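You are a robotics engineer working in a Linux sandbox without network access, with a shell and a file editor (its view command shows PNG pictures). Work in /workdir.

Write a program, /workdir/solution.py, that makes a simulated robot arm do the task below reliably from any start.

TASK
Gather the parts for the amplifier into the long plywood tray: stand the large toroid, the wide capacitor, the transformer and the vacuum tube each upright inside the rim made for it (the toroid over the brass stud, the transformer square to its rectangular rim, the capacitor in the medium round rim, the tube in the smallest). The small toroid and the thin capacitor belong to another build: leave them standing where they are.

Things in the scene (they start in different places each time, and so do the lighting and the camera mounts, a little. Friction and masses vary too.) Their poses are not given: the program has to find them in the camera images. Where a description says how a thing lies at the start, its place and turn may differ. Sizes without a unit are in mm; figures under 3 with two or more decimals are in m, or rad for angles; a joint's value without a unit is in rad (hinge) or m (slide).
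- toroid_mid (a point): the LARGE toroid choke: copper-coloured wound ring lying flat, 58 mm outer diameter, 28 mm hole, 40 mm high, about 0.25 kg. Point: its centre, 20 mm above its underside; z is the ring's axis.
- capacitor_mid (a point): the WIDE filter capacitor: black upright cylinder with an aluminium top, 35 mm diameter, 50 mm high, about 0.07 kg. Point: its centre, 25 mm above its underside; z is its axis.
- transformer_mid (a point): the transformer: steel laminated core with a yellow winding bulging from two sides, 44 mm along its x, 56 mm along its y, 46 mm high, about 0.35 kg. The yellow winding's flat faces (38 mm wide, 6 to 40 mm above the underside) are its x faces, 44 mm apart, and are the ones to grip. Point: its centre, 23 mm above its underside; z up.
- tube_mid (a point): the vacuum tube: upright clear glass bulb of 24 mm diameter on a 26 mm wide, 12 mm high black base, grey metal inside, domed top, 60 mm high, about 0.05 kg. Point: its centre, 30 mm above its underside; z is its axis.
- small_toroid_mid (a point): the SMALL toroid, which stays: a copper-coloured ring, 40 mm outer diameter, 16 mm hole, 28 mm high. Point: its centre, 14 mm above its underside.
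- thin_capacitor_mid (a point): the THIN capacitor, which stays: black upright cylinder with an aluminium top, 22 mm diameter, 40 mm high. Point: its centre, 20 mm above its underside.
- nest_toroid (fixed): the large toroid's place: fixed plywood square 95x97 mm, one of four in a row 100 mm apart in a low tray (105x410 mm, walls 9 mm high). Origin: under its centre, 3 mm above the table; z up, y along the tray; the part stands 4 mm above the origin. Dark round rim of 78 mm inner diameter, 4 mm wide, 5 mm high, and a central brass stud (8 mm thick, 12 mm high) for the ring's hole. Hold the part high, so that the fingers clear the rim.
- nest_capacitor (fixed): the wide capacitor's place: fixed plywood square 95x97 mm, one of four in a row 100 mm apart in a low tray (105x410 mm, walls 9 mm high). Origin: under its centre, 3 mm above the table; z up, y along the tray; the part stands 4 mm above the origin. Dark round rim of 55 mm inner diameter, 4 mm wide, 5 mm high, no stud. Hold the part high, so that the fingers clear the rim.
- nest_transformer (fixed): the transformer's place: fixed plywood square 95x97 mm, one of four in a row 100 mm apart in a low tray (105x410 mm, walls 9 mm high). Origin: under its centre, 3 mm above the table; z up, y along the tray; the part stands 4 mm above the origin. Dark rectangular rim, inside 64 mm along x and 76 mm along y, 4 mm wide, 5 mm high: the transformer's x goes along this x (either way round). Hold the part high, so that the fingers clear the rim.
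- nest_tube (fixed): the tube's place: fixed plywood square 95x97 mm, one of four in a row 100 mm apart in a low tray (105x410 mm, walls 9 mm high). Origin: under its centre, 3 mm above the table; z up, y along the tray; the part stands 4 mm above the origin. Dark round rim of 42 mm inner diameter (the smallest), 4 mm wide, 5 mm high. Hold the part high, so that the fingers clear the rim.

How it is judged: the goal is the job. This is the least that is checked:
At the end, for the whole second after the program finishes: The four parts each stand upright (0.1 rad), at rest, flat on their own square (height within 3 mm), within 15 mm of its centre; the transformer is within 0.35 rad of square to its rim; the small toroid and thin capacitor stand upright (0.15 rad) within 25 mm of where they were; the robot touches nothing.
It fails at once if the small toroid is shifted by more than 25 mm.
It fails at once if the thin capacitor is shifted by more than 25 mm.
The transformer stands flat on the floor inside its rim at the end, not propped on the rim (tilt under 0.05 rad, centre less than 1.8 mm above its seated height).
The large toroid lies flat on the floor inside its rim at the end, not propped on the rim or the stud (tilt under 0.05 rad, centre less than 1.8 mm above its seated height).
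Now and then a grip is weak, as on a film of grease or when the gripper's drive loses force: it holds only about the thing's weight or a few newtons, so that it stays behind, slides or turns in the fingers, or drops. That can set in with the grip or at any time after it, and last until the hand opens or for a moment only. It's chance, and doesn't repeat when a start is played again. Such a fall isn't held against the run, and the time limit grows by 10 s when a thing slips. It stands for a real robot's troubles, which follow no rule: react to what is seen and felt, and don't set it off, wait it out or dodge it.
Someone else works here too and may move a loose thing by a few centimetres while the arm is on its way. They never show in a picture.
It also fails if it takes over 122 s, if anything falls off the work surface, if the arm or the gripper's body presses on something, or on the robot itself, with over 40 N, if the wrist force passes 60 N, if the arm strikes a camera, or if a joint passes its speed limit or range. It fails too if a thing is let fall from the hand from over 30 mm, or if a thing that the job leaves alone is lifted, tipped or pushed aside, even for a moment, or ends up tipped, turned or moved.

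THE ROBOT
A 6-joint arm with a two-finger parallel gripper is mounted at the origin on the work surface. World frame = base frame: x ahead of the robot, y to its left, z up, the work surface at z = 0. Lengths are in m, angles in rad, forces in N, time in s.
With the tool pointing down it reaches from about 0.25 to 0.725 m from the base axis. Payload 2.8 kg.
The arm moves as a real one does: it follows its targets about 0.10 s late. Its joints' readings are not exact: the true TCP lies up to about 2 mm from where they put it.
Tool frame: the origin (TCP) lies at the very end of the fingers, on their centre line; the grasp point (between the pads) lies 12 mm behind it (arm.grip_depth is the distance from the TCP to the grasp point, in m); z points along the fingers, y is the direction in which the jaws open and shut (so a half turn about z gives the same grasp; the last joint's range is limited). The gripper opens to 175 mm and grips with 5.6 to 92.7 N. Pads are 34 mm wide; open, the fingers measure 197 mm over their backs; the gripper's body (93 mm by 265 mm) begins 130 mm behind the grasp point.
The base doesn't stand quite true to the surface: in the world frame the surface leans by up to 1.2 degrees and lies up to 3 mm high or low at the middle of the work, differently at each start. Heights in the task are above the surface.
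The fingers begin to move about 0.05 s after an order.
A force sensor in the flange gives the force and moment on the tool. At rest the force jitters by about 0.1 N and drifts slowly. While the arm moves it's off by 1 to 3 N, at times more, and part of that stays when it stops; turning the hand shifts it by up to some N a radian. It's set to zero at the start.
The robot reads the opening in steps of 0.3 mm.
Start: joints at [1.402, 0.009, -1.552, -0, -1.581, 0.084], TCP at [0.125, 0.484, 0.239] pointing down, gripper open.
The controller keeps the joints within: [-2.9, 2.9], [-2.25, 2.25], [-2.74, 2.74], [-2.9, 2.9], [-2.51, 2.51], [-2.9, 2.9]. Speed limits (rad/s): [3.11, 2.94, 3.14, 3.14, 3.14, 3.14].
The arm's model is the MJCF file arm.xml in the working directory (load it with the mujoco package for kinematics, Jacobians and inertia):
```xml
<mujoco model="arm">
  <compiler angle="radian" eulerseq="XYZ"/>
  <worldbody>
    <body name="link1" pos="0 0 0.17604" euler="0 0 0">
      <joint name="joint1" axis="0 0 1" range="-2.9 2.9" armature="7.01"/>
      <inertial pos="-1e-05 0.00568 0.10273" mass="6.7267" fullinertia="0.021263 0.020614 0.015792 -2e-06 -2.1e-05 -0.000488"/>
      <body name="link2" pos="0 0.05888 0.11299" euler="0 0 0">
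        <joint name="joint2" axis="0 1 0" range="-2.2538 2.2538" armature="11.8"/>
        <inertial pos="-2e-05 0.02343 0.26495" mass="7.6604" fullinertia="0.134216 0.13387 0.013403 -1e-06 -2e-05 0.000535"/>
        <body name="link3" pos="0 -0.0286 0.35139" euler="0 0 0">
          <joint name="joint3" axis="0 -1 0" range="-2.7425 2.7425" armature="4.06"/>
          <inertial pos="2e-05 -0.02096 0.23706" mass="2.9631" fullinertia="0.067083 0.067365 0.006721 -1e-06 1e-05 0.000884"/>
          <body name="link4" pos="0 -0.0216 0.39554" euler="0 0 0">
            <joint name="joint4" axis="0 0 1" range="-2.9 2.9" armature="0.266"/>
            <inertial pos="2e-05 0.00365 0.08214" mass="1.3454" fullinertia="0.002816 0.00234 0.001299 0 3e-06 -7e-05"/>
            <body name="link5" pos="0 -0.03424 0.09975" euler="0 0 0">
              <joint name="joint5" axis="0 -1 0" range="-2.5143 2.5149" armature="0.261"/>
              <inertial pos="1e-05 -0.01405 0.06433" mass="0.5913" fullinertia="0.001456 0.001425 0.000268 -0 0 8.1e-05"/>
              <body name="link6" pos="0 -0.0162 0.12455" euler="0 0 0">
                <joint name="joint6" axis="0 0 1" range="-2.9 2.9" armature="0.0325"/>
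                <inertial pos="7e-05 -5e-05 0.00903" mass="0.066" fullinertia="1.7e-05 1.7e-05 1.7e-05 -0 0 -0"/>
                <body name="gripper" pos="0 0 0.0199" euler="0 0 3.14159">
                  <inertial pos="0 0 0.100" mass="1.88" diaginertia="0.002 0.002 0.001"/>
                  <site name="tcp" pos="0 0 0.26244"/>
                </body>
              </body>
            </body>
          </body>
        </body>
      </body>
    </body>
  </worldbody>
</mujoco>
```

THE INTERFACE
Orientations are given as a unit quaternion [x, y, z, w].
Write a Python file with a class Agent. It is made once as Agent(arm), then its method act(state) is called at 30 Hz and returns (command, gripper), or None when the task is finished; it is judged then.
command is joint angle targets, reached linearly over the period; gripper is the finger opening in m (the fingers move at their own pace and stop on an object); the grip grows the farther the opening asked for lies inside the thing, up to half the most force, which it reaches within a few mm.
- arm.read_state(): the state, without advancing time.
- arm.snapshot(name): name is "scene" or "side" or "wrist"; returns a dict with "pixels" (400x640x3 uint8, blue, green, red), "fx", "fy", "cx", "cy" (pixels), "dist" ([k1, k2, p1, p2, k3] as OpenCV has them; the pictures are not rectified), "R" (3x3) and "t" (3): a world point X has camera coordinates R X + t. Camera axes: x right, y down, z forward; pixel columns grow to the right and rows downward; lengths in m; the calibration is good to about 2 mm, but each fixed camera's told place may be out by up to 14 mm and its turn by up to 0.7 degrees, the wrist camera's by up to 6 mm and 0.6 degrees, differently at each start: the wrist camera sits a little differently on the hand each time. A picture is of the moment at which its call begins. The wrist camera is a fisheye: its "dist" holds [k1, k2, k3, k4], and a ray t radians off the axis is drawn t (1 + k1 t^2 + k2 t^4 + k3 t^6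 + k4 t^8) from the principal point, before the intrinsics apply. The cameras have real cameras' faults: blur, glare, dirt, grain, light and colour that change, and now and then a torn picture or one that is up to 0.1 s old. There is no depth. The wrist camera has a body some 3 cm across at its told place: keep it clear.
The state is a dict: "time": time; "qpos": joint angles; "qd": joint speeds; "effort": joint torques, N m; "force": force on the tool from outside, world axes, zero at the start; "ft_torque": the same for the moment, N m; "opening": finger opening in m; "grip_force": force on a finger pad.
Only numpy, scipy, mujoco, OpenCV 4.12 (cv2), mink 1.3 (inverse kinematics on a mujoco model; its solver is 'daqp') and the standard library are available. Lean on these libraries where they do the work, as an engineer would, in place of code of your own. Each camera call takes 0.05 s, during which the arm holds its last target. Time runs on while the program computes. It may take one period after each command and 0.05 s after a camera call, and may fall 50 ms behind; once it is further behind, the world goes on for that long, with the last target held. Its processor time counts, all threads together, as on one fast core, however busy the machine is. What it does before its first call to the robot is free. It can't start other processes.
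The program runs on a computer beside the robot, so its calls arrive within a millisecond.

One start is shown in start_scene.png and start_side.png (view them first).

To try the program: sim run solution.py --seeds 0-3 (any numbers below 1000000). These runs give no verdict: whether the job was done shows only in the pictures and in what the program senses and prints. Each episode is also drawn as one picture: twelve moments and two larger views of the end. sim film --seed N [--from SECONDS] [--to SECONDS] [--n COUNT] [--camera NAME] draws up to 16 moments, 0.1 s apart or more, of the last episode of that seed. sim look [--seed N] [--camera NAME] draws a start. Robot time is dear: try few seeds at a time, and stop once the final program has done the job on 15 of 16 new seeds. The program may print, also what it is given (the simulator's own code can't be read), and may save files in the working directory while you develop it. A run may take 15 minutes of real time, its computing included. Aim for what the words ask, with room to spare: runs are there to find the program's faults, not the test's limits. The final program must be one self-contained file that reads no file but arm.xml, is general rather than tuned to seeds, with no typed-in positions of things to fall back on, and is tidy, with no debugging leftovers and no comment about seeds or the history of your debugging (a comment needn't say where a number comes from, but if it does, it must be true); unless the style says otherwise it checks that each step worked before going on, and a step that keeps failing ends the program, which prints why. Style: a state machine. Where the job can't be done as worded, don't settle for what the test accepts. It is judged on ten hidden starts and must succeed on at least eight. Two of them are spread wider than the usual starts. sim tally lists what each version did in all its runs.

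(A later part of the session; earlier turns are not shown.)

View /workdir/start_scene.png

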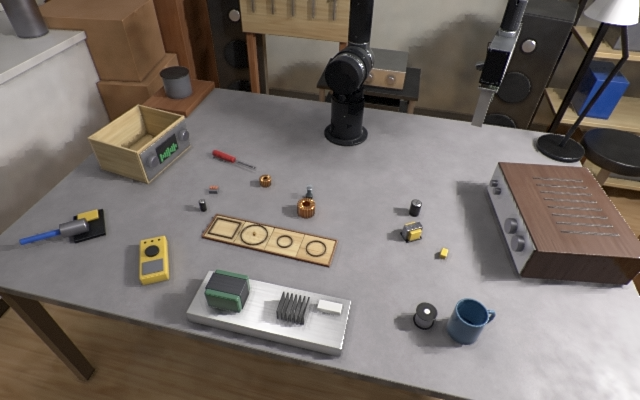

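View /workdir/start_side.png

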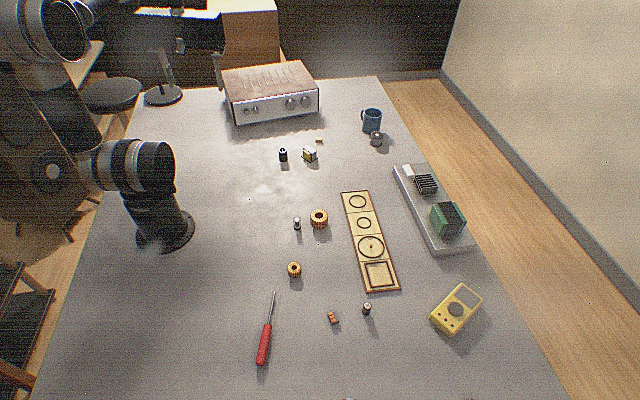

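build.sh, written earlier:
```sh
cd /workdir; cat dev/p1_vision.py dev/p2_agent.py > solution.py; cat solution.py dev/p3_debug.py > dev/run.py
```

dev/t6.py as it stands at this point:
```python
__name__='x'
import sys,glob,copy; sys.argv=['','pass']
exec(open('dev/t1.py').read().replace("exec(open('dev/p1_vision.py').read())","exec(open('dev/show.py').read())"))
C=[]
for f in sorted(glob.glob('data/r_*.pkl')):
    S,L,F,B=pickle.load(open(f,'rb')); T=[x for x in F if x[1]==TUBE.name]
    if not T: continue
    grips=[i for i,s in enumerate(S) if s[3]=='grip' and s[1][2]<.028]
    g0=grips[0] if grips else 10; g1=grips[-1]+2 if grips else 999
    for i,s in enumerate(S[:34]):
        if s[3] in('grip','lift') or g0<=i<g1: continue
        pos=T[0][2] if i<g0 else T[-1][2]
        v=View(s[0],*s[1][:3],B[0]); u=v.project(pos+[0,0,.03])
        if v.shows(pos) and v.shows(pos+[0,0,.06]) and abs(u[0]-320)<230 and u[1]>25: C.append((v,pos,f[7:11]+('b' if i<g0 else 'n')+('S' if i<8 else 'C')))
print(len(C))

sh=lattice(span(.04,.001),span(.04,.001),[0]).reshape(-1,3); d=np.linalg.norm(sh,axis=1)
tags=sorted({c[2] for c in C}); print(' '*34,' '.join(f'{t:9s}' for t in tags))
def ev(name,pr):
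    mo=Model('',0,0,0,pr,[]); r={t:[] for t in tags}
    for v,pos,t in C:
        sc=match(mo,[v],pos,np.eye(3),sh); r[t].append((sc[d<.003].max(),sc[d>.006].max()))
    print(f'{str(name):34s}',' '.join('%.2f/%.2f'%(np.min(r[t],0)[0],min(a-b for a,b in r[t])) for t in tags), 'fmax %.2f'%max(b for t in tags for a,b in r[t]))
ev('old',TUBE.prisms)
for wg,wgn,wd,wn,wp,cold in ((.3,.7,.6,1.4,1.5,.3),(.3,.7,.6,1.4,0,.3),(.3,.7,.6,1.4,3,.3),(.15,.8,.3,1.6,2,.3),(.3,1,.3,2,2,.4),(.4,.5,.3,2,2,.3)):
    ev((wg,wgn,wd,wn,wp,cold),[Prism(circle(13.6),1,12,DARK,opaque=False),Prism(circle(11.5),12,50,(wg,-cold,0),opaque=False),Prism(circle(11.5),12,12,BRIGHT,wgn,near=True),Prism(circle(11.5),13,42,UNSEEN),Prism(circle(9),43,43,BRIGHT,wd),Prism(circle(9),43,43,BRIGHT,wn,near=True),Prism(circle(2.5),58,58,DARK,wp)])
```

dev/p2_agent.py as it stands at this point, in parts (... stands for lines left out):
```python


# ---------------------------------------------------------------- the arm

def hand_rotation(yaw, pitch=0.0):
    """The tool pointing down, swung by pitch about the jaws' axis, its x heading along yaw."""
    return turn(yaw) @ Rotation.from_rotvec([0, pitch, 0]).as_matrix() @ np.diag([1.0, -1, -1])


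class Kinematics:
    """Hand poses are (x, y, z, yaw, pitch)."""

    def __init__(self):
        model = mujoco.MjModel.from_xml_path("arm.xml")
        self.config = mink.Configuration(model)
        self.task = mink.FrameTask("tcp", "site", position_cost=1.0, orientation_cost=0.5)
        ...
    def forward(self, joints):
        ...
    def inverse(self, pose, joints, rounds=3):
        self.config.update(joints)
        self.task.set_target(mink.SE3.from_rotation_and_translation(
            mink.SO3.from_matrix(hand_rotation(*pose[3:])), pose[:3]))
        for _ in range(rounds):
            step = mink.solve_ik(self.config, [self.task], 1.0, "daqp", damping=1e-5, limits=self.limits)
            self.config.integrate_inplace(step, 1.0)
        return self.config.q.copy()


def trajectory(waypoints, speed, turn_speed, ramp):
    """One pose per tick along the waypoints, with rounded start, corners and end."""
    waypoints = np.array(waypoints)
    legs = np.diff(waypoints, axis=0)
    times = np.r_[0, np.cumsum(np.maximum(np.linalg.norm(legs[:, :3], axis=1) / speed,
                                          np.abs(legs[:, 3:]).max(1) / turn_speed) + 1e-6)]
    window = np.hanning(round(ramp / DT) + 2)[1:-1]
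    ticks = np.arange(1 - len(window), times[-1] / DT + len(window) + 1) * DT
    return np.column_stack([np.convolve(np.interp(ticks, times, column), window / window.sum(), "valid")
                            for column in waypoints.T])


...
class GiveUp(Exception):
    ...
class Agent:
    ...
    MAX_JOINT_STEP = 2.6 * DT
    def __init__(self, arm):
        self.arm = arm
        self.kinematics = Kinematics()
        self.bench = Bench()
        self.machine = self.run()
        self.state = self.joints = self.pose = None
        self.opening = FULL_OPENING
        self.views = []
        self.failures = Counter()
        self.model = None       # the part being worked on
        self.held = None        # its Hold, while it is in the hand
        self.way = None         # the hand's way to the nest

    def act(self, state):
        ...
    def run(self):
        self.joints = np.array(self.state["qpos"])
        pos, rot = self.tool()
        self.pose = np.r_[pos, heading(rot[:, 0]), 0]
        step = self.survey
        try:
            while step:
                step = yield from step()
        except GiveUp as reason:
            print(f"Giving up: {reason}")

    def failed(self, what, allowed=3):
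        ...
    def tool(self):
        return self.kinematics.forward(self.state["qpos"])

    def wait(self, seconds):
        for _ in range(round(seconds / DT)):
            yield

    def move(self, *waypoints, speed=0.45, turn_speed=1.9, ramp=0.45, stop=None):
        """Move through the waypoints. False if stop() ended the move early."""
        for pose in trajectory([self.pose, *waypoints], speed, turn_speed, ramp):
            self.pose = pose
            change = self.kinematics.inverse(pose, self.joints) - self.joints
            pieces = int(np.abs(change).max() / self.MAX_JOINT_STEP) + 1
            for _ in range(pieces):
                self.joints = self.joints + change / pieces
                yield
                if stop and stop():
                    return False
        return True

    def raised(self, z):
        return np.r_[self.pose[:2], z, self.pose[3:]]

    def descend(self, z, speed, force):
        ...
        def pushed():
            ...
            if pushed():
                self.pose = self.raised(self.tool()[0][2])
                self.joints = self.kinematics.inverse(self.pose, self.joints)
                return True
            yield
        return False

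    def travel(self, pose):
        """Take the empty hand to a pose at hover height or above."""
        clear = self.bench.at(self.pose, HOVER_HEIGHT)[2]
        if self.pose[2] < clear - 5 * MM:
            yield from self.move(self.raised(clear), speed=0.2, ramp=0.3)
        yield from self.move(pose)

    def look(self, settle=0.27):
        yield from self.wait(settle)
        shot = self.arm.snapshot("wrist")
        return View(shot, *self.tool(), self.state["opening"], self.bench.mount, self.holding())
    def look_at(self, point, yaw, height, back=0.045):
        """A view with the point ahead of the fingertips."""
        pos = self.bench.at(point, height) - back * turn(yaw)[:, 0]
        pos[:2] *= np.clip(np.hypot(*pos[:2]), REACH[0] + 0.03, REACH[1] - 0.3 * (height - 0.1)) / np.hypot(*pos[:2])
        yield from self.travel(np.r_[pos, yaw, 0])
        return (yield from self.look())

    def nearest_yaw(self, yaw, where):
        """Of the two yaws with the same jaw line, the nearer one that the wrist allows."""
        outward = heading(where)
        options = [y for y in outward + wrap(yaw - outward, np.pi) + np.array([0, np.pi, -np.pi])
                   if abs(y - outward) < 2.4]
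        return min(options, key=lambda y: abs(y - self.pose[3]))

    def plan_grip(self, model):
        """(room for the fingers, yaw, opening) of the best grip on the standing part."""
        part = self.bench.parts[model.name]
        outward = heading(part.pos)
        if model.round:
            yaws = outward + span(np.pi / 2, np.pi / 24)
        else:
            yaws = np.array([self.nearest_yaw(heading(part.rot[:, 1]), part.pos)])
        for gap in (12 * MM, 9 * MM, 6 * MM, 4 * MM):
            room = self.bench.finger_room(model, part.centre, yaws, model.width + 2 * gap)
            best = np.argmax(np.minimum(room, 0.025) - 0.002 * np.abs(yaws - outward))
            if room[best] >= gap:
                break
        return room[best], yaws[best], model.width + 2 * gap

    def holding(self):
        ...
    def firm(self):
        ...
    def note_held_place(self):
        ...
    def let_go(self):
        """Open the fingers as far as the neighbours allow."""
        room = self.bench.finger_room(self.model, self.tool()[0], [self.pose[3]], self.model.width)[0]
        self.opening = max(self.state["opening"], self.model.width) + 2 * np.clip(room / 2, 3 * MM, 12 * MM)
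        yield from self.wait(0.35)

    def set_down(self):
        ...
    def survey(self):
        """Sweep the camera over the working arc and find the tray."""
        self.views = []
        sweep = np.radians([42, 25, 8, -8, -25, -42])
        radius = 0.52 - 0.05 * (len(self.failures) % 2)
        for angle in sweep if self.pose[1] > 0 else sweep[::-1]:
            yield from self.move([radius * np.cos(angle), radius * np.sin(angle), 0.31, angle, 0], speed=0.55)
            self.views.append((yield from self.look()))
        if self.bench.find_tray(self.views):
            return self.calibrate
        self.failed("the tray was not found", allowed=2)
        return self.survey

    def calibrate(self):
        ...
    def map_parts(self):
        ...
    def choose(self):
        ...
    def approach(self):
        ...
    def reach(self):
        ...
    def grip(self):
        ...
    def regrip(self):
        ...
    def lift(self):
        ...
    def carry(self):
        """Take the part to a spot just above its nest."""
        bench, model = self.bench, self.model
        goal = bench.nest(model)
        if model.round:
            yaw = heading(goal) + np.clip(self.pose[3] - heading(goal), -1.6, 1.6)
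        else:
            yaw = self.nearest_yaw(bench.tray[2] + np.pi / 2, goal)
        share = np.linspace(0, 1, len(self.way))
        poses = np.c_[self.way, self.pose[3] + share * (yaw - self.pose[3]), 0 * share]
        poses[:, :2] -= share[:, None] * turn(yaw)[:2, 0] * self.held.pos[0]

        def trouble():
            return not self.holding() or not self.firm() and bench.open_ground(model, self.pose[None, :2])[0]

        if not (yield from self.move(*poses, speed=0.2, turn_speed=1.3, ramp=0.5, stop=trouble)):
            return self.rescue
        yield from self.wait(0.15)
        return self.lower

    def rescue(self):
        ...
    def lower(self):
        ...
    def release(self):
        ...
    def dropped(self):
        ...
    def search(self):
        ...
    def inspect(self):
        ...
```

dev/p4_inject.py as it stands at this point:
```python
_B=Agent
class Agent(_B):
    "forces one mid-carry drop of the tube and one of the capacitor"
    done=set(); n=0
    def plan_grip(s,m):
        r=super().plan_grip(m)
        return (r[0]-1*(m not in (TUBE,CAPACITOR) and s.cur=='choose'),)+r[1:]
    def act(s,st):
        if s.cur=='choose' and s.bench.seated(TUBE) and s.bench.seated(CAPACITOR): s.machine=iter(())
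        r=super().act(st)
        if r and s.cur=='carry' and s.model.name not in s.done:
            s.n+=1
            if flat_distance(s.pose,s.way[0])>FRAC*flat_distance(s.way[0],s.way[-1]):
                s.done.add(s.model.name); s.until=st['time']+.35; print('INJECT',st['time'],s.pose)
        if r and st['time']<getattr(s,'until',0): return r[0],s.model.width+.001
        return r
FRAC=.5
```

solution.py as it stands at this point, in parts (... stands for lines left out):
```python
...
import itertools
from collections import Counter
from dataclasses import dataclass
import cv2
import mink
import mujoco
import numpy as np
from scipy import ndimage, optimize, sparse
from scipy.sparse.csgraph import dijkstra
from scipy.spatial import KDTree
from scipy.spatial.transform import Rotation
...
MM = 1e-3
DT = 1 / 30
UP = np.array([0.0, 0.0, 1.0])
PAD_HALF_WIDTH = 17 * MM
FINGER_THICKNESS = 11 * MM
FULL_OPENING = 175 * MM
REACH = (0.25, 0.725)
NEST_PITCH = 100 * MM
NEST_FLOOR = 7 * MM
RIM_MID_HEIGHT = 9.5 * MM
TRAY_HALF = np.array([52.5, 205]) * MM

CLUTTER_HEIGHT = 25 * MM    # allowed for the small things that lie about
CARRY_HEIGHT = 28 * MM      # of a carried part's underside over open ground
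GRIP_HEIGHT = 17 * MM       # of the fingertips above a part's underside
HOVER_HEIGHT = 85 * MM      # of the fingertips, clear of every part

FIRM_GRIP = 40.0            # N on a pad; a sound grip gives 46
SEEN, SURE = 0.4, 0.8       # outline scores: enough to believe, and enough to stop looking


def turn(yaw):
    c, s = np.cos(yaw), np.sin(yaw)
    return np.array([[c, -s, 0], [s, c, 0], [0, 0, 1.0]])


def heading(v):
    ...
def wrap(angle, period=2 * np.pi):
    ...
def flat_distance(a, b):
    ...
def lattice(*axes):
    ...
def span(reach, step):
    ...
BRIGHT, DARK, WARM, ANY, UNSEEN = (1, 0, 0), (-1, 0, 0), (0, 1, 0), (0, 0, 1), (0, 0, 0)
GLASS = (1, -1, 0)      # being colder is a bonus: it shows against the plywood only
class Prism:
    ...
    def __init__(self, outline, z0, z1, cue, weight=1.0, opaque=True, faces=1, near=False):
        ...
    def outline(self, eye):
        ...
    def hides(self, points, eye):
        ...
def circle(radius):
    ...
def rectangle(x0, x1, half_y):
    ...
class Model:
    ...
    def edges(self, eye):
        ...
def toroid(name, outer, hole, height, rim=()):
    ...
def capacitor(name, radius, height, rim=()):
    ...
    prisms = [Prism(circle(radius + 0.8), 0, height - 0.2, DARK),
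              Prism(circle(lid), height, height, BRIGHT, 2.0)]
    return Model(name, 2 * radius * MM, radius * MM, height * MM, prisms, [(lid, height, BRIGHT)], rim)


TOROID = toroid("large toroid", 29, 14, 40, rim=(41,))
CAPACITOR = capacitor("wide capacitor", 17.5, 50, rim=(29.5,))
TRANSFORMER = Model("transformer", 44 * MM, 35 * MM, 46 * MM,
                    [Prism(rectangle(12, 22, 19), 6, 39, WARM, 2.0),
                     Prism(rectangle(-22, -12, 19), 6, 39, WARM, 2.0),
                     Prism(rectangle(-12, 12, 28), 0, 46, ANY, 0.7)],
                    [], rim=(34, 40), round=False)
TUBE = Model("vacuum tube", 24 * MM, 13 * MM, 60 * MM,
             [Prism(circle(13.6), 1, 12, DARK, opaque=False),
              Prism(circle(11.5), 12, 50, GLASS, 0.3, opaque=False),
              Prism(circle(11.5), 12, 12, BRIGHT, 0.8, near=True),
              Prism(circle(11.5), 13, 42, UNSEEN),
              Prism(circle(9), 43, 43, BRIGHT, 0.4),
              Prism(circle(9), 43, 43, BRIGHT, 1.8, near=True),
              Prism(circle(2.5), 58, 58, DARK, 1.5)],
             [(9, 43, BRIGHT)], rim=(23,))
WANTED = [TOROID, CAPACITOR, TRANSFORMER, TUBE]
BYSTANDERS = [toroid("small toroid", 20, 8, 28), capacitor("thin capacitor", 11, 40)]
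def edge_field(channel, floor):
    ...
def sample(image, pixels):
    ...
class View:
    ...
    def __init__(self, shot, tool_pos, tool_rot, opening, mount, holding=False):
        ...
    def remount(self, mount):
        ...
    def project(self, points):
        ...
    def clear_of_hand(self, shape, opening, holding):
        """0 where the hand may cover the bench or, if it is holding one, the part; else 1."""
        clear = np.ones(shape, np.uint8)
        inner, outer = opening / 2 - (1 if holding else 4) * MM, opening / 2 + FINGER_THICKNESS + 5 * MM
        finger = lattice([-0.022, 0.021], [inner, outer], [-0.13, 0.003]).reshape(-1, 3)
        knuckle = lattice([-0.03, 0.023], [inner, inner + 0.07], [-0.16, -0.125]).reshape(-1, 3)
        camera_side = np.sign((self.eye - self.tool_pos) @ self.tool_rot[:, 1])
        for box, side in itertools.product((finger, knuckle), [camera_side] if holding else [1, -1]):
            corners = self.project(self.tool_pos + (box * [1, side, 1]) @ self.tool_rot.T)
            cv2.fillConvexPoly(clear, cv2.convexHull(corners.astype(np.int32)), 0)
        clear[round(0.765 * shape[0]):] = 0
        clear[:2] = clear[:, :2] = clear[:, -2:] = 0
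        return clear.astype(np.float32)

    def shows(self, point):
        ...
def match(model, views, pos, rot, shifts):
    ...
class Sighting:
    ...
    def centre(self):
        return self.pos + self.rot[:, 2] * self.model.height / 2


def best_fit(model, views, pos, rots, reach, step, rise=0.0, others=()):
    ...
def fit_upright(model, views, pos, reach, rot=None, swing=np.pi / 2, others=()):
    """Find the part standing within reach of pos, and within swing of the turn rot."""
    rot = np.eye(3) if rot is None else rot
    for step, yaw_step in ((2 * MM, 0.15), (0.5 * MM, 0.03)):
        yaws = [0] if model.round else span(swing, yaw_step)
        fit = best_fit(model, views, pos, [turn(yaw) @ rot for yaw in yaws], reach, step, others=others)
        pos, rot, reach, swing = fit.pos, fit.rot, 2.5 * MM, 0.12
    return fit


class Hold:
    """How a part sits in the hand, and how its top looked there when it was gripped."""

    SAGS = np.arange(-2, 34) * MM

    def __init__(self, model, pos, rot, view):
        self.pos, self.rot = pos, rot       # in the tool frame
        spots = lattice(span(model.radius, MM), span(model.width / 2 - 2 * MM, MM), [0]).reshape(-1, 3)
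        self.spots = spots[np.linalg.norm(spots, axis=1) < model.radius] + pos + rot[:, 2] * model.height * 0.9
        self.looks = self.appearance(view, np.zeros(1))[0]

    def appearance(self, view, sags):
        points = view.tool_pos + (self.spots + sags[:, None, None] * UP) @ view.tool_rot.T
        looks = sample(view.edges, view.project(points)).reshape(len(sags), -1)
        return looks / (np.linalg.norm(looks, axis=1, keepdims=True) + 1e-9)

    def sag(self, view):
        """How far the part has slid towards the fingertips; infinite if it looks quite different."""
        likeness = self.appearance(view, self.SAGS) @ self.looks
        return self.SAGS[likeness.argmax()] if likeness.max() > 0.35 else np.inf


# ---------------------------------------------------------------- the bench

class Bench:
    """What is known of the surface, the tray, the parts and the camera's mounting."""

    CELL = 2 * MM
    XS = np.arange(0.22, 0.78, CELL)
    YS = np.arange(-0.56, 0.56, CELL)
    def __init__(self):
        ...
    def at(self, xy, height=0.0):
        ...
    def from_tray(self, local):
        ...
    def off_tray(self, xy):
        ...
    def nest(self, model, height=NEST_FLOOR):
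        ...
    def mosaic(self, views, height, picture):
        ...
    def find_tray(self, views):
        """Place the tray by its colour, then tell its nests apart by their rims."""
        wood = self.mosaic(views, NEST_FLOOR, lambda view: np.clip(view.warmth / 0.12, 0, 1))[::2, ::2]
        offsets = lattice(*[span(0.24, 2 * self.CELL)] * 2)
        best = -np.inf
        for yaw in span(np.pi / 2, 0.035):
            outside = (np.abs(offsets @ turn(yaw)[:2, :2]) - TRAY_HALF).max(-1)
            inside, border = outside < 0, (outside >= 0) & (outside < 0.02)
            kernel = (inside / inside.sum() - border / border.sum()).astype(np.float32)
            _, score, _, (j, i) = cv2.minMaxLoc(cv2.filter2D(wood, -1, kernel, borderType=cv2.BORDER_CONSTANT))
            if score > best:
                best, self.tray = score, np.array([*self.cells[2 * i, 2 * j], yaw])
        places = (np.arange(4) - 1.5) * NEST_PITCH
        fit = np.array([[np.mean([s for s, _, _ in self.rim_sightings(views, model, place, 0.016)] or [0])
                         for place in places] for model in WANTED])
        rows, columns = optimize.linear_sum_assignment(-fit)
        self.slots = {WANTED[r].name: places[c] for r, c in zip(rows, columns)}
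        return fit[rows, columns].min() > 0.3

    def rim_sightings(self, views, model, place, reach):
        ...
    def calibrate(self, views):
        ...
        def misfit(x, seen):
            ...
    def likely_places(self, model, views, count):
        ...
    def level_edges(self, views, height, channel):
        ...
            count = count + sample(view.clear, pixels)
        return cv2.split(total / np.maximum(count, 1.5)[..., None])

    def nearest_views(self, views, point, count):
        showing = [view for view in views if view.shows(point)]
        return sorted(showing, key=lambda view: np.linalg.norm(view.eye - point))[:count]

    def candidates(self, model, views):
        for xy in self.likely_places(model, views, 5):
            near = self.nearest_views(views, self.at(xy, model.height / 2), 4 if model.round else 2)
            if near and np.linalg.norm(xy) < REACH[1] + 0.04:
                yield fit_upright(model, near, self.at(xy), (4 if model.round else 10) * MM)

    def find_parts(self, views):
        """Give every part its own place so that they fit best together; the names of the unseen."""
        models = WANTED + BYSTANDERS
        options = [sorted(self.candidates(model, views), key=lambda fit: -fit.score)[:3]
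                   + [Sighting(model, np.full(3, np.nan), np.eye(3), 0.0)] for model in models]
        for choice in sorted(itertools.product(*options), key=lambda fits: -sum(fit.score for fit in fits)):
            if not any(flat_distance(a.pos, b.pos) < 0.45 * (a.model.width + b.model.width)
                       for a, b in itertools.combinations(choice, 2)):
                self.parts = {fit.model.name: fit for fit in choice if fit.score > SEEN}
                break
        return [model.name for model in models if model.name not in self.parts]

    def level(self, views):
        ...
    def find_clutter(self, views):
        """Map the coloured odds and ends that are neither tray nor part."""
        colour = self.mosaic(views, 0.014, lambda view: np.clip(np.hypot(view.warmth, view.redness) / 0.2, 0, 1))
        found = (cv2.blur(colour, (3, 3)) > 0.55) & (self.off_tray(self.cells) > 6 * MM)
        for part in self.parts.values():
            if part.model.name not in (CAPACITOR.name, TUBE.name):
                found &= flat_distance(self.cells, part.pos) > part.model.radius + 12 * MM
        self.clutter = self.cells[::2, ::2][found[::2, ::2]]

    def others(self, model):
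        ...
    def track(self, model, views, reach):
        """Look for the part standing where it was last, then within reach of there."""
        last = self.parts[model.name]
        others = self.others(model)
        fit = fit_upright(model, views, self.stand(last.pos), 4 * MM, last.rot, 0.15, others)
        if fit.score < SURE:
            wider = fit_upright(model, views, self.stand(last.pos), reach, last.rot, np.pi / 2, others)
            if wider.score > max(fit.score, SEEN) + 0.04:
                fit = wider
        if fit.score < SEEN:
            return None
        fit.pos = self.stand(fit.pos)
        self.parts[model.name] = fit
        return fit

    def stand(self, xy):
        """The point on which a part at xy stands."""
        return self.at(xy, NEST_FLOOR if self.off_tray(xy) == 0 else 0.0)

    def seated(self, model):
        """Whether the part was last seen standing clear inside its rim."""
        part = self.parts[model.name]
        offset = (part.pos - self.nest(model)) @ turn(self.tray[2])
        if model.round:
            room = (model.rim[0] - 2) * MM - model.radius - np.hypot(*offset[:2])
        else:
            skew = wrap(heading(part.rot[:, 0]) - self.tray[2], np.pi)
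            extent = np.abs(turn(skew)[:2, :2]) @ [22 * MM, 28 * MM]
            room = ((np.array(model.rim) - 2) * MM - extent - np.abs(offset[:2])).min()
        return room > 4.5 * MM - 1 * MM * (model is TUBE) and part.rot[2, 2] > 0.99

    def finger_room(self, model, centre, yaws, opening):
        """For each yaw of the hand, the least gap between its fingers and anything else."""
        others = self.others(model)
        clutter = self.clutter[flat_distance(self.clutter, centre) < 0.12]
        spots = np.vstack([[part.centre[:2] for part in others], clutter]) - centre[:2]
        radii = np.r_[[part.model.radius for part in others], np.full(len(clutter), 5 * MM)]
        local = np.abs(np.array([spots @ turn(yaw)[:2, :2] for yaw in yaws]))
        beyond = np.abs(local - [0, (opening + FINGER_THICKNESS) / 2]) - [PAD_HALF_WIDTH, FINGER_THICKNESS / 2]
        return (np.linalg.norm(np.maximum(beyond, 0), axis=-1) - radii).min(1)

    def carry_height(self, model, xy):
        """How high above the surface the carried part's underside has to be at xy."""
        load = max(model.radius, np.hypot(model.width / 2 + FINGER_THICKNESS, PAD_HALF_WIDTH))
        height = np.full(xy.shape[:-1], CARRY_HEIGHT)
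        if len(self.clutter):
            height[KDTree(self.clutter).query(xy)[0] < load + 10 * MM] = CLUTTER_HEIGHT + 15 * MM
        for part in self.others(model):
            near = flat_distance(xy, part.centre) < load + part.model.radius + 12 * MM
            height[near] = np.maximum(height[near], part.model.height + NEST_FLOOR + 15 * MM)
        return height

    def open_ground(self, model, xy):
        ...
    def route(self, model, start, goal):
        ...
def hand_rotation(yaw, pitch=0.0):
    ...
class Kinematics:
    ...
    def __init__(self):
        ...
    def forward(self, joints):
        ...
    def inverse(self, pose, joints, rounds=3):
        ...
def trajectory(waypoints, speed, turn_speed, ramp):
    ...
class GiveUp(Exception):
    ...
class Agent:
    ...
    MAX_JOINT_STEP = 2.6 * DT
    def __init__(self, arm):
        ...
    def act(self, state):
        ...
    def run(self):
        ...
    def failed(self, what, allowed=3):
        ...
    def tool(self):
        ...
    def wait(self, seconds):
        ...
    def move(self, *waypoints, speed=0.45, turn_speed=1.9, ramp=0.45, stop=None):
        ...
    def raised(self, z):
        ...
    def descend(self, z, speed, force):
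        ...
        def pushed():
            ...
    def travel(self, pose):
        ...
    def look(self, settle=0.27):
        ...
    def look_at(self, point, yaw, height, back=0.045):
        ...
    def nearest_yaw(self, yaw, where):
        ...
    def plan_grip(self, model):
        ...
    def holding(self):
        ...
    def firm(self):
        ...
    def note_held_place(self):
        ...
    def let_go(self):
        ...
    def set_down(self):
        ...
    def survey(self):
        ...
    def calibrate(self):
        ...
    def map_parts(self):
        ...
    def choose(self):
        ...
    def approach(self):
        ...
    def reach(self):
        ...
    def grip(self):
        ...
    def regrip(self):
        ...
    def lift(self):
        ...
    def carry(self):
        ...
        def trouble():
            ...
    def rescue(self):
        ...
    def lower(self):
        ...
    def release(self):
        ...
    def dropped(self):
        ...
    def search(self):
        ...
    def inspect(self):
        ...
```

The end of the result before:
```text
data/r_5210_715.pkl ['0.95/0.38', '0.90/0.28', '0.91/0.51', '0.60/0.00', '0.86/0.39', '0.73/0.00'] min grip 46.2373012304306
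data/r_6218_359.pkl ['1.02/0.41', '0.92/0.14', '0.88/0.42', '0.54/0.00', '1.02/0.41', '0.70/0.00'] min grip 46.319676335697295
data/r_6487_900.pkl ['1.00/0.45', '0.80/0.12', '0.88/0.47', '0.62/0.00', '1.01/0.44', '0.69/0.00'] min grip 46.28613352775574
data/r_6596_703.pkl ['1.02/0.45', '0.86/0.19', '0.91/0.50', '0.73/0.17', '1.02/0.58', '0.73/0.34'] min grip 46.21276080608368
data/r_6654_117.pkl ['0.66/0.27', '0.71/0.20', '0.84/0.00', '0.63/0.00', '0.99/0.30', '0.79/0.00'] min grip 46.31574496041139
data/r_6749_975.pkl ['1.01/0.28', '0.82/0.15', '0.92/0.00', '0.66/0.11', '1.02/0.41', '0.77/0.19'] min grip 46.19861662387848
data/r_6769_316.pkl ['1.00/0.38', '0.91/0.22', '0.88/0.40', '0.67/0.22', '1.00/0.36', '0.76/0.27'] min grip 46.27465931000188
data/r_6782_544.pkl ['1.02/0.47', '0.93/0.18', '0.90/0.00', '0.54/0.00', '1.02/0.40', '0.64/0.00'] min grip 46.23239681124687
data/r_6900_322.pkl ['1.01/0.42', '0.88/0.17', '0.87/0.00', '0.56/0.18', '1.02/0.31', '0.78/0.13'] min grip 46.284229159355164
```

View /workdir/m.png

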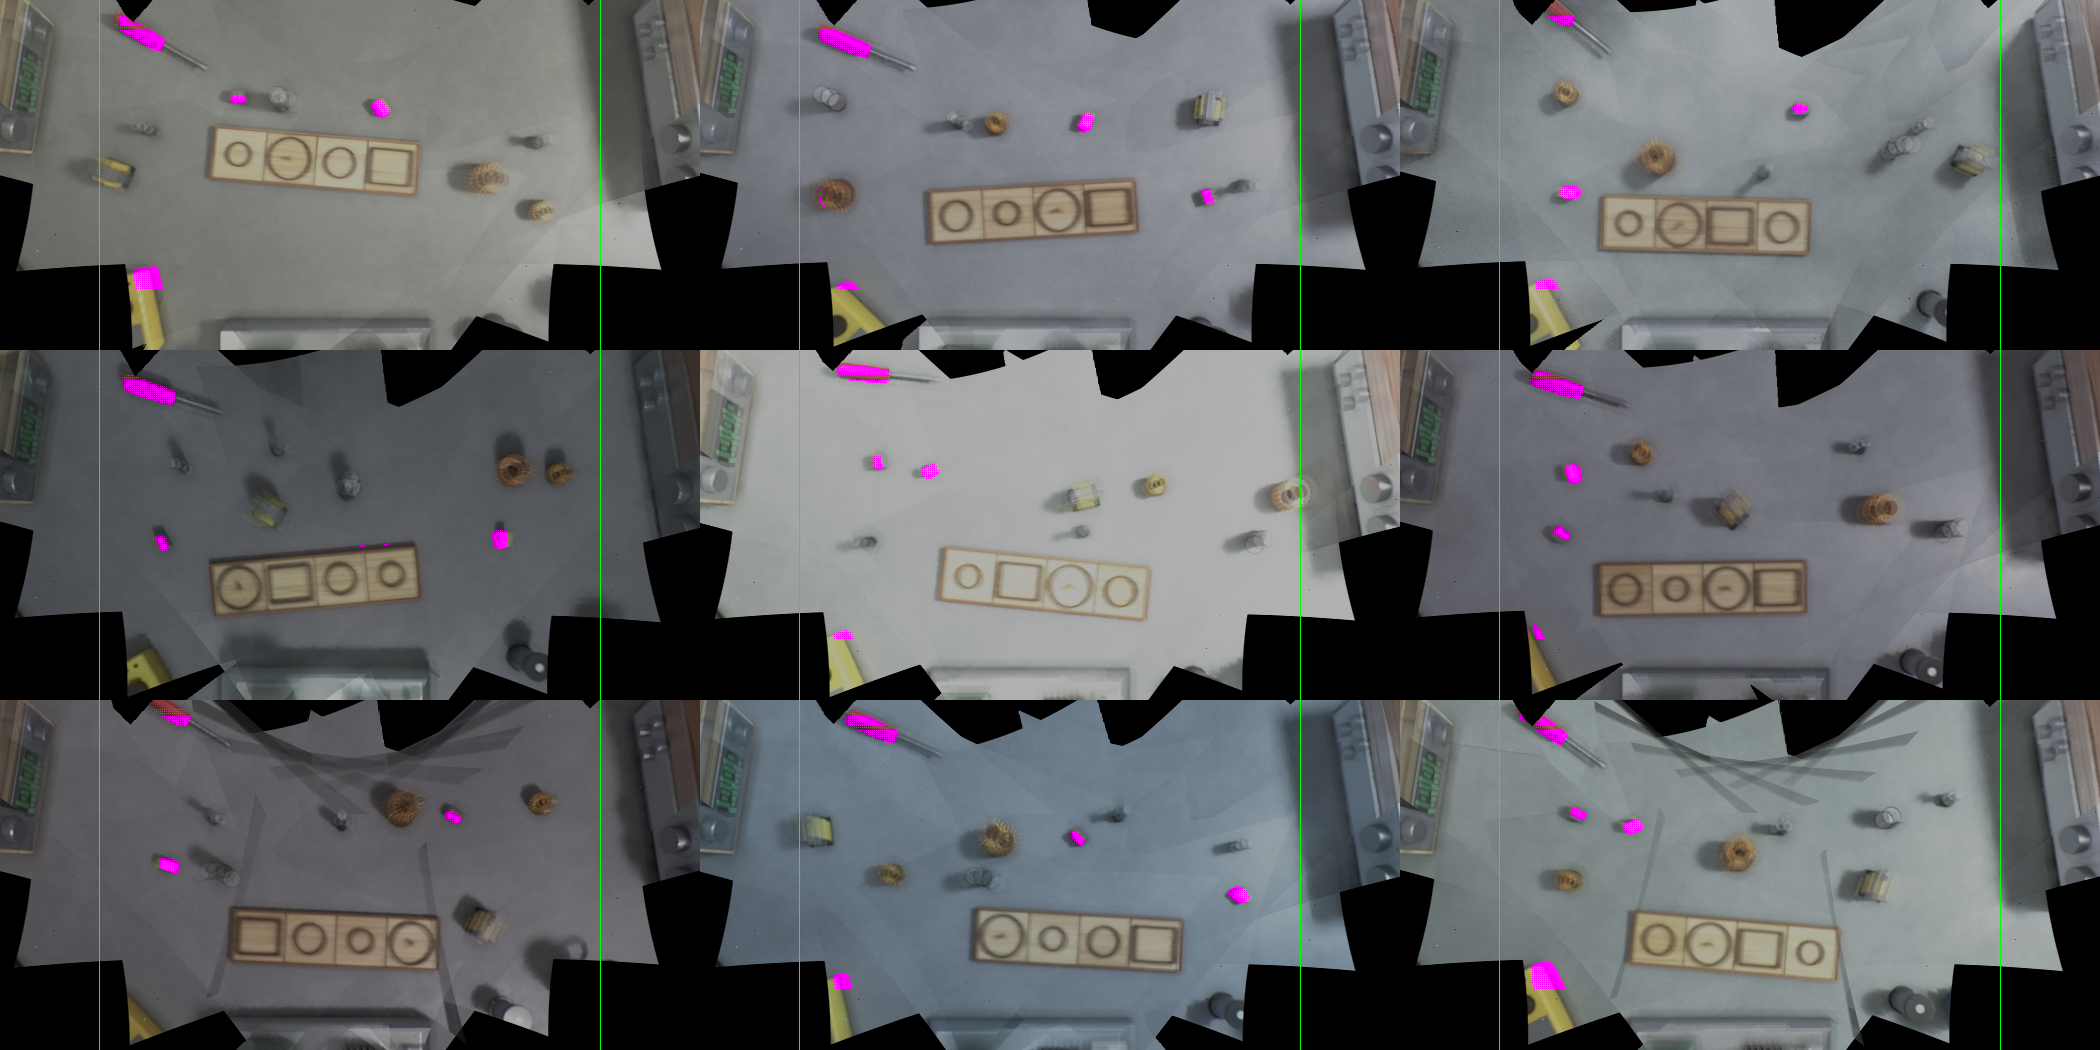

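```bash
cd /workdir; python - <<'E'
s=open('dev/p1_vision.py').read()
def rep(a,b):
    global s
    assert a in s,a
    s=s.replace(a,b)
rep("FIRM_GRIP = 40.0            # N on a pad; a sound grip gives 46\nSEEN, SURE = 0.4, 0.8       # outline scores: enough to believe, and enough to stop looking\n" if False else s[s.index("FIRM_GRIP ="):s.index("\n\n\ndef turn")],
'''FIRM_GRIP = 43.0            # N on a pad; a sound grip gives 46

# Outline scores: enough to confirm a part, to find it somewhere else, to stop looking.
SEEN, FOUND, SURE = 0.4, 0.48, 0.8''')
rep("wider.score > max(fit.score, SEEN) + 0.04","wider.score > max(fit.score + 0.06, FOUND)")
rep("0.765 * shape[0]","0.745 * shape[0]")
rep("XS = np.arange(0.22, 0.78, CELL)","XS = np.arange(0.22, 0.80, CELL)")
rep("np.linalg.norm(xy) < REACH[1] + 0.04","np.linalg.norm(xy) < REACH[1] + 0.06")
rep('"""Place the tray by its colour, then tell its nests apart by their rims."""','"""Place the tray roughly by its colour. False if nothing looks like it."""')
rep('''        places = (np.arange(4) - 1.5)''','''        return best > 0.25

    def name_nests(self, views):
        """Tell the nests apart by their rims. False if one of them is in doubt."""
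        places = (np.arange(4) - 1.5)''')
a=s.index("    def seated(self"); b=s.index("    def finger_room")
s=s[:a]+'''    def seated(self, model):
        """Whether the part was last seen standing inside its rim with a clear gap all round."""
        part = self.parts[model.name]
        offset = ((part.pos - self.nest(model)) @ turn(self.tray[2]))[:2]
        inside = (np.array(model.rim) - 2) * MM
        if model.round:
            return np.linalg.norm(offset) < 0.55 * (inside[0] - model.radius)
        skew = heading(part.rot[:, 0]) - self.tray[2]
        extent = np.abs(turn(skew)[:2, :2]) @ TRANSFORMER_HALF
        return np.all(np.abs(offset) + extent < inside - 4 * MM)

'''+s[b:]
rep('TRANSFORMER = Model(','TRANSFORMER_HALF = np.array([22, 28]) * MM\nTRANSFORMER = Model(')
rep('''    def stand(self, xy):''','''    def find_again(self, model, views):
        """Look for the part standing anywhere that no other part is."""
        others = self.others(model)
        fits = [fit for fit in self.candidates(model, views)
                if fit.score > FOUND and not any(fit.overlaps(other) for other in others)]
        if fits:
            self.parts[model.name] = max(fits, key=lambda fit: fit.score)
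        return bool(fits)

    def stand(self, xy):''')
rep('''            if not any(flat_distance(a.pos, b.pos) < 0.45 * (a.model.width + b.model.width)
                       for a, b in itertools.combinations(choice, 2)):''','''            if not any(a.overlaps(b) for a, b in itertools.combinations(choice, 2)):''')
rep('''        return self.pos + self.rot[:, 2] * self.model.height / 2
''','''        return self.pos + UP * self.model.height / 2

    def overlaps(self, other):
        return flat_distance(self.pos, other.pos) < 0.45 * (self.model.width + other.model.width)
''')
rep("yield fit_upright(model, near, self.at(xy),","yield fit_upright(model, near, self.stand(xy),")
rep('''            if part.model.name not in (CAPACITOR.name, TUBE.name):
                found &= flat''','''            found &= flat''')
rep("part.model.radius + 12 * MM\n        self.clutter","1.4 * part.model.radius\n        self.clutter")
rep('''    def candidates(self, model, views):
''','''    def candidates(self, model, views):
        """The model fitted at each likely place within the arm's reach."""
''')
open('dev/p1_vision.py','w').write(s)

s=open('dev/p2_agent.py').read()
a=s.index("    def plan_grip(self")
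s=s[:a]+'''    def sweep(self):
        """Views of the whole working arc; each new sweep takes another line."""
        radius = next(self.sweep_radii)
        self.opening = FULL_OPENING
        angles = np.radians([42, 25, 8, -8, -25, -42])
        views = []
        for angle in angles if self.pose[1] > 0 else angles[::-1]:
            yield from self.travel([radius * np.cos(angle), radius * np.sin(angle), 0.31, angle, 0])
            views.append((yield from self.look()))
        return views

    def plan_grip(self, model):
        """(room for the fingers, yaw, opening) of the best grip on the standing part."""
        part = self.bench.parts[model.name]
        outward = heading(part.pos)
        if model.round:
            yaws = outward + span(np.pi / 2, np.pi / 24)
        else:
            yaws = np.array([self.nearest_yaw(heading(part.rot[:, 1]), part.pos)])
        awkward = 0.002 * np.abs(yaws - outward)
        offset = part.pos - self.bench.nest(model)
        if np.hypot(*offset[:2]) < 0.03:
            # A part propped on its rim leans along the offset; jaws closing that way right it.
            awkward = 0.02 * np.abs(np.cos(yaws - heading(offset)))
        for gap in (12 * MM, 9 * MM, 6 * MM, 4 * MM):
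            room = self.bench.finger_room(model, part.pos, yaws, model.width + 2 * gap)
            best = np.argmax(np.minimum(room, 0.025) - awkward)
            if room[best] >= gap:
                break
        return room[best], yaws[best], model.width + 2 * gap

    def holding(self):
        """Whether something keeps the closing fingers apart."""
        return (self.model is not None and self.opening < self.model.width
                and self.state["opening"] > self.opening + 2 * MM)

    def firm(self):
        """Whether the part is held squarely and with full force."""
        return (self.holding() and abs(self.state["opening"] - self.model.width) < 3.5 * MM
                and self.state["grip_force"] > FIRM_GRIP)

    def let_go(self):
        """Open the fingers as far as the neighbours allow, and note where that leaves the part."""
        pos, rot = self.tool()
        if self.held:
            part = self.bench.parts[self.model.name]
            part.pos = self.bench.stand(pos + rot @ self.held.pos)
            part.rot = turn(heading(rot @ self.held.rot[:, 0]))
        self.held = None
        room = self.bench.finger_room(self.model, pos, [self.pose[3]], self.model.width)[0]
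        self.opening = max(self.state["opening"], self.model.width) + 2 * np.clip(room / 2, 3 * MM, 12 * MM)
        yield from self.wait(0.35)

    def set_down(self):
        """Lower the held part until it is felt to stand. False if it never was."""
        standing = self.bench.stand(self.pose)[2] + self.held.pos[2]
        if self.pose[2] > standing + 6 * MM:
            if (yield from self.descend(standing + 5 * MM, speed=0.022, force=3.0)):
                return True
        return (yield from self.descend(standing - 6 * MM, speed=0.012, force=2.0))

    # ------------------------------------------------------------ states

    def survey(self):
        """Look over the bench and find the tray."""
        self.views += yield from self.sweep()
        if self.bench.find_tray(self.views):
            return self.calibrate
        self.failed("the tray was not found", allowed=2)
        return self.survey

    def calibrate(self):
        """See the rims with the hand turned three ways, which shows up the camera's offset."""
        bench = self.bench
        for side in (-1, 0, 1):
            point = bench.from_tray([0, -0.03 * side])
            self.views.append((yield from self.look_at(point, heading(point) + 1.4 * side, 0.2)))
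        if bench.name_nests(self.views) and bench.calibrate(self.views) < 1.0:
            return self.map_parts
        self.failed("the tray's rims could not be made out", allowed=2)
        return self.survey

    def map_parts(self):
        """Find all six parts, the surface's slope and the small things lying about."""
        while unseen := self.bench.find_parts(self.views):
            self.failed("not found: " + ", ".join(unseen), allowed=2)
            self.views += yield from self.sweep()
        self.bench.level(self.views)
        self.bench.find_clutter(self.views)
        return self.choose

    def choose(self):
        """Take next a part that the fingers can get at, the nearer the better."""
        todo = [model for model in WANTED if not self.bench.seated(model)]
        self.model = max(todo, default=None, key=lambda model: min(self.plan_grip(model)[0], 0.015)
                         - 0.005 * flat_distance(self.bench.parts[model.name].pos, self.pose))
        yield
        return self.approach if todo else self.inspect

    def approach(self):
        """Look at the part and its neighbours from close by: they may have been moved."""
        bench, model = self.bench, self.model
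        yield from self.rise()
        self.opening = model.width + 0.045
        view = yield from self.look_at(bench.parts[model.name].pos, self.plan_grip(model)[1], HOVER_HEIGHT + 0.02)
        part = bench.track(model, [view], 0.06)
        if part is None:
            self.failed("not where it was")
            return self.search
        for other in bench.others(model):
            if flat_distance(other.pos, part.pos) < 0.25 and view.shows(other.centre):
                bench.track(other.model, [view], 0.05)
        return self.choose if bench.seated(model) else self.reach

    def reach(self):
        """Line up just over the part, check that it is still there, and lower the fingers around it."""
        bench, model = self.bench, self.model
        room, yaw, opening = self.plan_grip(model)
        if room < MM:
            self.failed("no room for the fingers")
            return self.choose
        expected = bench.parts[model.name].pos
        self.opening = opening
        yield from self.travel(np.r_[bench.at(expected, HOVER_HEIGHT), yaw, 0])
        yield from self.wait(abs(self.state["opening"] - opening) / 0.15)
        yield from self.move(self.raised(expected[2] + model.height + 0.012), speed=0.1, ramp=0.25)
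        part = bench.track(model, [(yield from self.look())], 0.05)
        if part is None or flat_distance(part.pos, expected) > 5 * MM:
            self.failed("moved while the hand lined up")
            return self.approach
        if not model.round:
            yaw += wrap(heading(part.rot[:, 1]) - yaw, np.pi)
        yield from self.move(np.r_[part.pos[:2], self.pose[2], yaw, 0], speed=0.05, ramp=0.1)
        if (yield from self.descend(part.pos[2] + GRIP_HEIGHT, speed=0.045, force=6.0)):
            self.failed("the fingers ran into something")
            return self.approach
        return self.grip

    def grip(self):
        """Close on the part and note how it sits in the hand."""
        model = self.model
        while self.opening > model.width - 8 * MM:
            self.opening -= 0.06 * DT
            yield
        view = yield from self.look(settle=0.2)
        if not self.holding() or abs(self.state["opening"] - model.width) > 3.5 * MM:
            self.failed("the grip missed")
            return self.release
        if not self.firm():
            self.failed("the grip is weak", allowed=6)
            return self.regrip
        # The jaws have centred the part and turned its x along their own line.
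        centred = view.tool_rot.T @ (self.bench.parts[model.name].pos - view.tool_pos) * [1, 0, 1]
        self.held = Hold(model, centred, hand_rotation(np.pi / 2), view)
        return self.lift

    def regrip(self):
        """Open around the standing part and take it afresh."""
        yield from self.let_go()
        z = self.bench.parts[self.model.name].pos[2] + GRIP_HEIGHT
        if abs(z - self.pose[2]) > 2 * MM:
            yield from self.move(self.raised(z), speed=0.04, ramp=0.2)
        return self.grip

    def lift(self):
        """Lift the part off the surface and check that it came along."""
        self.way = self.bench.route(self.model, self.pose[:3], self.bench.nest(self.model))
        self.way[:, 2] += self.held.pos[2]
        if not (yield from self.move(self.raised(self.way[0, 2]), speed=0.08, ramp=0.35,
                                     stop=lambda: not self.firm())):
            return self.rescue
        sag = self.held.sag((yield from self.look(settle=0.15)))
        return self.carry if self.firm() and sag < 5 * MM else self.rescue

    def carry(self):
        """Take the part to a spot just above its nest."""
        bench, model = self.bench, self.model
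        goal = bench.nest(model)
        if model.round:
            yaw = heading(goal) + np.clip(self.pose[3] - heading(goal), -1.6, 1.6)
        else:
            yaw = self.nearest_yaw(bench.tray[2] + np.pi / 2, goal)
        share = np.linspace(0, 1, len(self.way))
        poses = np.c_[self.way, self.pose[3] + share * (yaw - self.pose[3]), 0 * share]
        poses[:, :2] -= share[:, None] * turn(yaw)[:2, 0] * self.held.pos[0]

        def trouble():
            return not self.holding() or (not self.firm() and bench.open_ground(model, self.pose[None, :2])[0])

        arrived = yield from self.move(*poses, speed=0.2, turn_speed=1.3, ramp=0.5, stop=trouble)
        yield from self.wait(0.15)
        return self.lower if arrived else self.rescue

    def rescue(self):
        """The grip is failing: put the part down before it falls."""
        if self.holding():
            self.failed("the grip is weak", allowed=6)
            yield from self.set_down()
        if not self.holding():
            return self.dropped
        still_there = flat_distance(self.pose, self.bench.parts[self.model.name].pos) < 3 * MM
        return self.regrip if still_there else self.release

    def lower(self):
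        """Stand the part in its nest."""
        landed = yield from self.set_down()
        if not self.holding():
            return self.dropped
        if not landed:
            self.failed("no touchdown was felt")
        return self.release

    def release(self):
        """Let go, rise, and see where the part stands."""
        bench, model = self.bench, self.model
        yield from self.let_go()
        yield from self.rise()
        self.opening = model.width + 0.045
        view = yield from self.look_at(bench.parts[model.name].pos, self.pose[3], HOVER_HEIGHT, back=0.02)
        if bench.track(model, [view], 0.04) is None:
            self.failed("not seen standing after it was let go")
            return self.search
        if bench.seated(model):
            return self.choose
        self.failed("not yet in its rim", allowed=5)
        return self.reach

    def dropped(self):
        self.failed("slipped out of the fingers", allowed=4)
        yield from self.let_go()
        return self.search

    def search(self):
        """Look for a lost part from higher up, then over the whole bench."""
        bench, model = self.bench, self.model
        last = bench.parts[model.name].pos
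        yaw = heading(last)
        views = []
        for side in (-1, 1):
            views.append((yield from self.look_at(last + 0.07 * side * turn(yaw)[:, 1], yaw, 0.17, back=0.06)))
        part = bench.track(model, views, 0.1)
        if part and part.score > FOUND or bench.find_again(model, (yield from self.sweep())):
            return self.choose
        self.failed("not found standing anywhere; it may have toppled", allowed=1)
        return self.search

    def inspect(self):
        """Check that all four parts still stand in their rims."""
        bench = self.bench
        views = []
        halves = bench.from_tray([[0, -0.09], [0, 0.09]])
        for point in halves[np.argsort(flat_distance(halves, self.pose))]:
            views.append((yield from self.look_at(point, bench.tray[2], 0.15)))
        for model in WANTED:
            part = bench.track(model, bench.nearest_views(views, bench.nest(model), 1) or views, 0.04)
            if part is None or not bench.seated(model):
                self.model = model
                self.failed("out of its rim again")
                return self.choose if part else self.search
        print(f"{self.state['time']:.1f} s: all four parts stand in their rims")
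        return None
'''
rep('''    def travel(self, pose):
        """Take the empty hand to a pose at hover height or above."""
        clear = self.bench.at(self.pose, HOVER_HEIGHT)[2]
        if self.pose[2] < clear - 5 * MM:
            yield from self.move(self.raised(clear), speed=0.2, ramp=0.3)
''','''    def rise(self):
        """Bring the fingers straight up, clear of all parts."""
        clear = self.bench.at(self.pose, HOVER_HEIGHT)[2]
        if self.pose[2] < clear - 3 * MM:
            yield from self.move(self.raised(clear), speed=0.2, ramp=0.3)

    def travel(self, pose):
        """Take the empty hand to a pose at hover height or above."""
        yield from self.rise()
''')
rep("speed=0.45, turn_speed","speed=0.5, turn_speed")
rep("        self.views = []\n        self.failures","        self.views = []\n        self.sweep_radii = itertools.cycle([0.525, 0.46, 0.58])\n        self.failures")
rep('''        pos[:2] *= np.clip(np.hypot(*pos[:2]), REACH[0] + 0.03, REACH[1] - 0.3 * (height - 0.1)) / np.hypot(*pos[:2])
''','''        distance = np.hypot(*pos[:2])
        pos[:2] *= np.clip(distance, REACH[0] + 0.03, REACH[1] + 0.05 - 0.4 * height) / distance
''')
# the hand only ever points straight down
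rep('''def hand_rotation(yaw, pitch=0.0):
    """The tool pointing down, swung by pitch about the jaws' axis, its x heading along yaw."""
    return turn(yaw) @ Rotation.from_rotvec([0, pitch, 0]).as_matrix() @ np.diag([1.0, -1, -1])''','''def hand_rotation(yaw):
    """The tool pointing down, its x heading along yaw."""
    return turn(yaw) @ np.diag([1.0, -1, -1])''')
rep("(x, y, z, yaw, pitch)","(x, y, z, yaw)")
rep("hand_rotation(*pose[3:])","hand_rotation(pose[3])")
rep("np.abs(legs[:, 3:]).max(1)","np.abs(legs[:, 3])")
rep("heading(rot[:, 0]), 0]","heading(rot[:, 0])]")
rep("self.pose[3:]]","self.pose[3]]")
s=s.replace("yaw, 0]","yaw]").replace("angle, 0]","angle]").replace(", 0 * share]","]")
open('dev/p2_agent.py','w').write(s)
E
sed -i 's/^FRAC=.5/FRAC=.85/; s/m not in (TUBE,CAPACITOR)/m not in (TUBE,TOROID,TRANSFORMER)/; s/s.bench.seated(CAPACITOR)/s.bench.seated(TOROID) and s.bench.seated(TRANSFORMER)/; s/s.model.width+.001/s.model.width+.001/' dev/p4_inject.py
sh dev/build.sh; sim run dev/inj.py --seeds 9,10,11 | tee log.txt | grep -v -E " (choose|grip|reach) "
```

```text
seed 9: stopped at 23.17 s: the force at the wrist passed 60 N (23.17 s, 2.12 s of it while the program computed)
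  peaks (forces smoothed over 0.04 s; joint_speed as a share of its limit): {'wrist_N': 60.02, 'joint_speed': 0.65}; upsets: ['toroid was moved 22 mm at 15.1 s']
  printed:
    12.5 map_parts mount [ 0.0092  0.0036  0.004  -0.0009 -0.0025 -0.0024] plane [ 0.0003 -0.0095 -0.0051] tray [0.6694 0.048  0.0557] {'large tor': ([0.49, -0.121], 0.99), 'wide capa': ([0.509, 0.013], 0.88), 'transform': ([0.432, 0.207], 0.9), 'vacuum tu': ([0.458, 0.089], 0.67), 'small tor': ([0.594, 0.333], 1.0), 'thin capa': ([0.449, 0.333], 0.68)}
    14.4 approach  [ge toroid 0.97 d=[-18. -11.]] [capacitor 0.96 d=[1.  1.5]] [cuum tube 0.69 d=[0.5 0.5]]
    19.8 lift  sag 0.0 like 0.81 far 0.30
    INJECT 22.7417 [ 0.6486  0.1454  0.043  -0.2727]
seed 10: ran (63.05 s, 6.3 s of it while the program computed)
  peaks (forces smoothed over 0.04 s; joint_speed as a share of its limit): {'wrist_N': 3.81, 'joint_speed': 0.65}
  printed:
    12.3 s: not found: vacuum tube
    21.2 s: not found: vacuum tube
    12.3 map_parts mount [ 0.0025 -0.0031 -0.0001  0.0042 -0.0043 -0.0049] plane [ 0.0007 -0.0178  0.0085] tray [ 0.6578 -0.0734 -0.0718] {'large tor': ([0.38, 0.186], 1.0), 'wide capa': ([0.39, 0.413], 0.82), 'transform': ([0.477, -0.06], 0.87), 'vacuum tu': ([0.595, -0.338], 0.45), 'small tor': ([0.453, 0.05], 1.0), 'thin capa': ([0.477, -0.429], 0.48)}
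    32.5 approach  [cuum tube 0.61 d=[ 0.5 -0.5]] [capacitor 0.53 d=[-1.5  0.5]]
    37.7 lift  sag 0.0 like 0.97 far 0.26
    INJECT 40.0 [ 0.6212 -0.1494  0.0421 -0.5172]
    40.7 s: vacuum tube: slipped out of the fingers
    51.1 s: vacuum tube: not found standing anywhere; it may have toppled
    41.0 search  [cuum tube None]
    61.6 s: vacuum tube: not found standing anywhere; it may have toppled
    Giving up: vacuum tube: not found standing anywhere; it may have toppled, 2 times
    data/r_6578_734.pkl
seed 11: ran (104.77 s, 2.25 s of it while the program computed)
  peaks (forces smoothed over 0.04 s; joint_speed as a share of its limit): {'wrist_N': 40.89, 'joint_speed': 0.65}
  printed:
    12.2 map_parts mount [ 0.0019  0.009   0.0063  0.0002 -0.0059 -0.0047] plane [-0.004   0.006  -0.0053] tray [ 0.6854 -0.1128 -0.0951] {'large tor': ([0.505, -0.441], 1.02), 'wide capa': ([0.528, -0.007], 0.91), 'transform': ([0.411, -0.451], 0.87), 'vacuum tu': ([0.409, 0.413], 0.5), 'small tor': ([0.472, 0.207], 0.99), 'thin capa': ([0.454, -0.095], 0.8)}
    14.0 approach  [ansformer 0.94 d=[0.5 0.5]] [ge toroid 0.98 d=[1. 1.]]
    19.3 lift  sag 0.0 like 0.95 far 0.49
    INJECT 22.175 [ 0.6139 -0.2615  0.0427  1.4082]
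    22.8 s: transformer: slipped out of the fingers
    23.2 search  [ansformer 0.81 d=[-6.5 -1. ] nest=[-7.1 -5. ]]
    26.7 approach  [ansformer 0.92 d=[0.  1.5] nest=[-7.1 -3.5]]
    31.9 lift  sag 0.0 like 0.89 far 0.49
    33.5 lower early -0.0
    35.4 release  [ansformer 0.86 d=[0.  0.5] nest=[-0.   0.3]]
    37.3 approach  [ge toroid 0.99 d=[-1.  0.]]
    43.3 lift  sag 0.0 like 0.83 far 0.15
    INJECT 46.5083 [ 0.6184 -0.0989  0.0419 -1.7184]
    47.2 s: large toroid: slipped out of the fingers
    47.5 search  [ge toroid 0.79 d=[-82.5 -48.5]]
    50.9 approach  [ge toroid 0.89 d=[-1. -1.]] [ansformer 0.82 d=[ 2.  -2.5] nest=[ 2.  -2.2]]
    55.7 lift  sag 0.0 like 0.83 far 0.14
    57.9 lower early -0.1
    61.5 s: large toroid: not yet in its rim
    59.7 release  [ge toroid 0.76 d=[ 6.  -0.5] nest=[ 6.  -0.6]]
    65.9 lift  sag 0.0 like 0.77 far 0.13
    67.5 lower early -0.0
    69.3 release  [ge toroid 0.74 d=[ 0.5 -0.5] nest=[ 0.5 -0.5]]
    71.2 approach  [cuum tube 0.63 d=[-1.5  2.5]] [ll toroid 1.03 d=[-0.5  0. ]]
    77.3 lift  sag 0.001 like 0.87 far 0.20
    INJECT 80.5583 [0.6777 0.1037 0.0412 0.7945]
    81.4 lower early 20.7
    83.4 s: vacuum tube: not seen standing after it was let go
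    81.7 release  [cuum tube None]
    93.0 s: vacuum tube: not found standing anywhere; it may have toppled
    83.4 search  [cuum tube None]
    103.3 s: vacuum tube: not found standing anywhere; it may have toppled
    Giving up: vacuum tube: not found standing anywhere; it may have toppled, 2 times
    data/r_6853_1128.pkl
seed 9 drawn, picture: /workdir/pics/film_24_9.png
seed 10 drawn, picture: /workdir/pics/film_24_10.png
seed 11 drawn, picture: /workdir/pics/film_24_11.png
3 run
```

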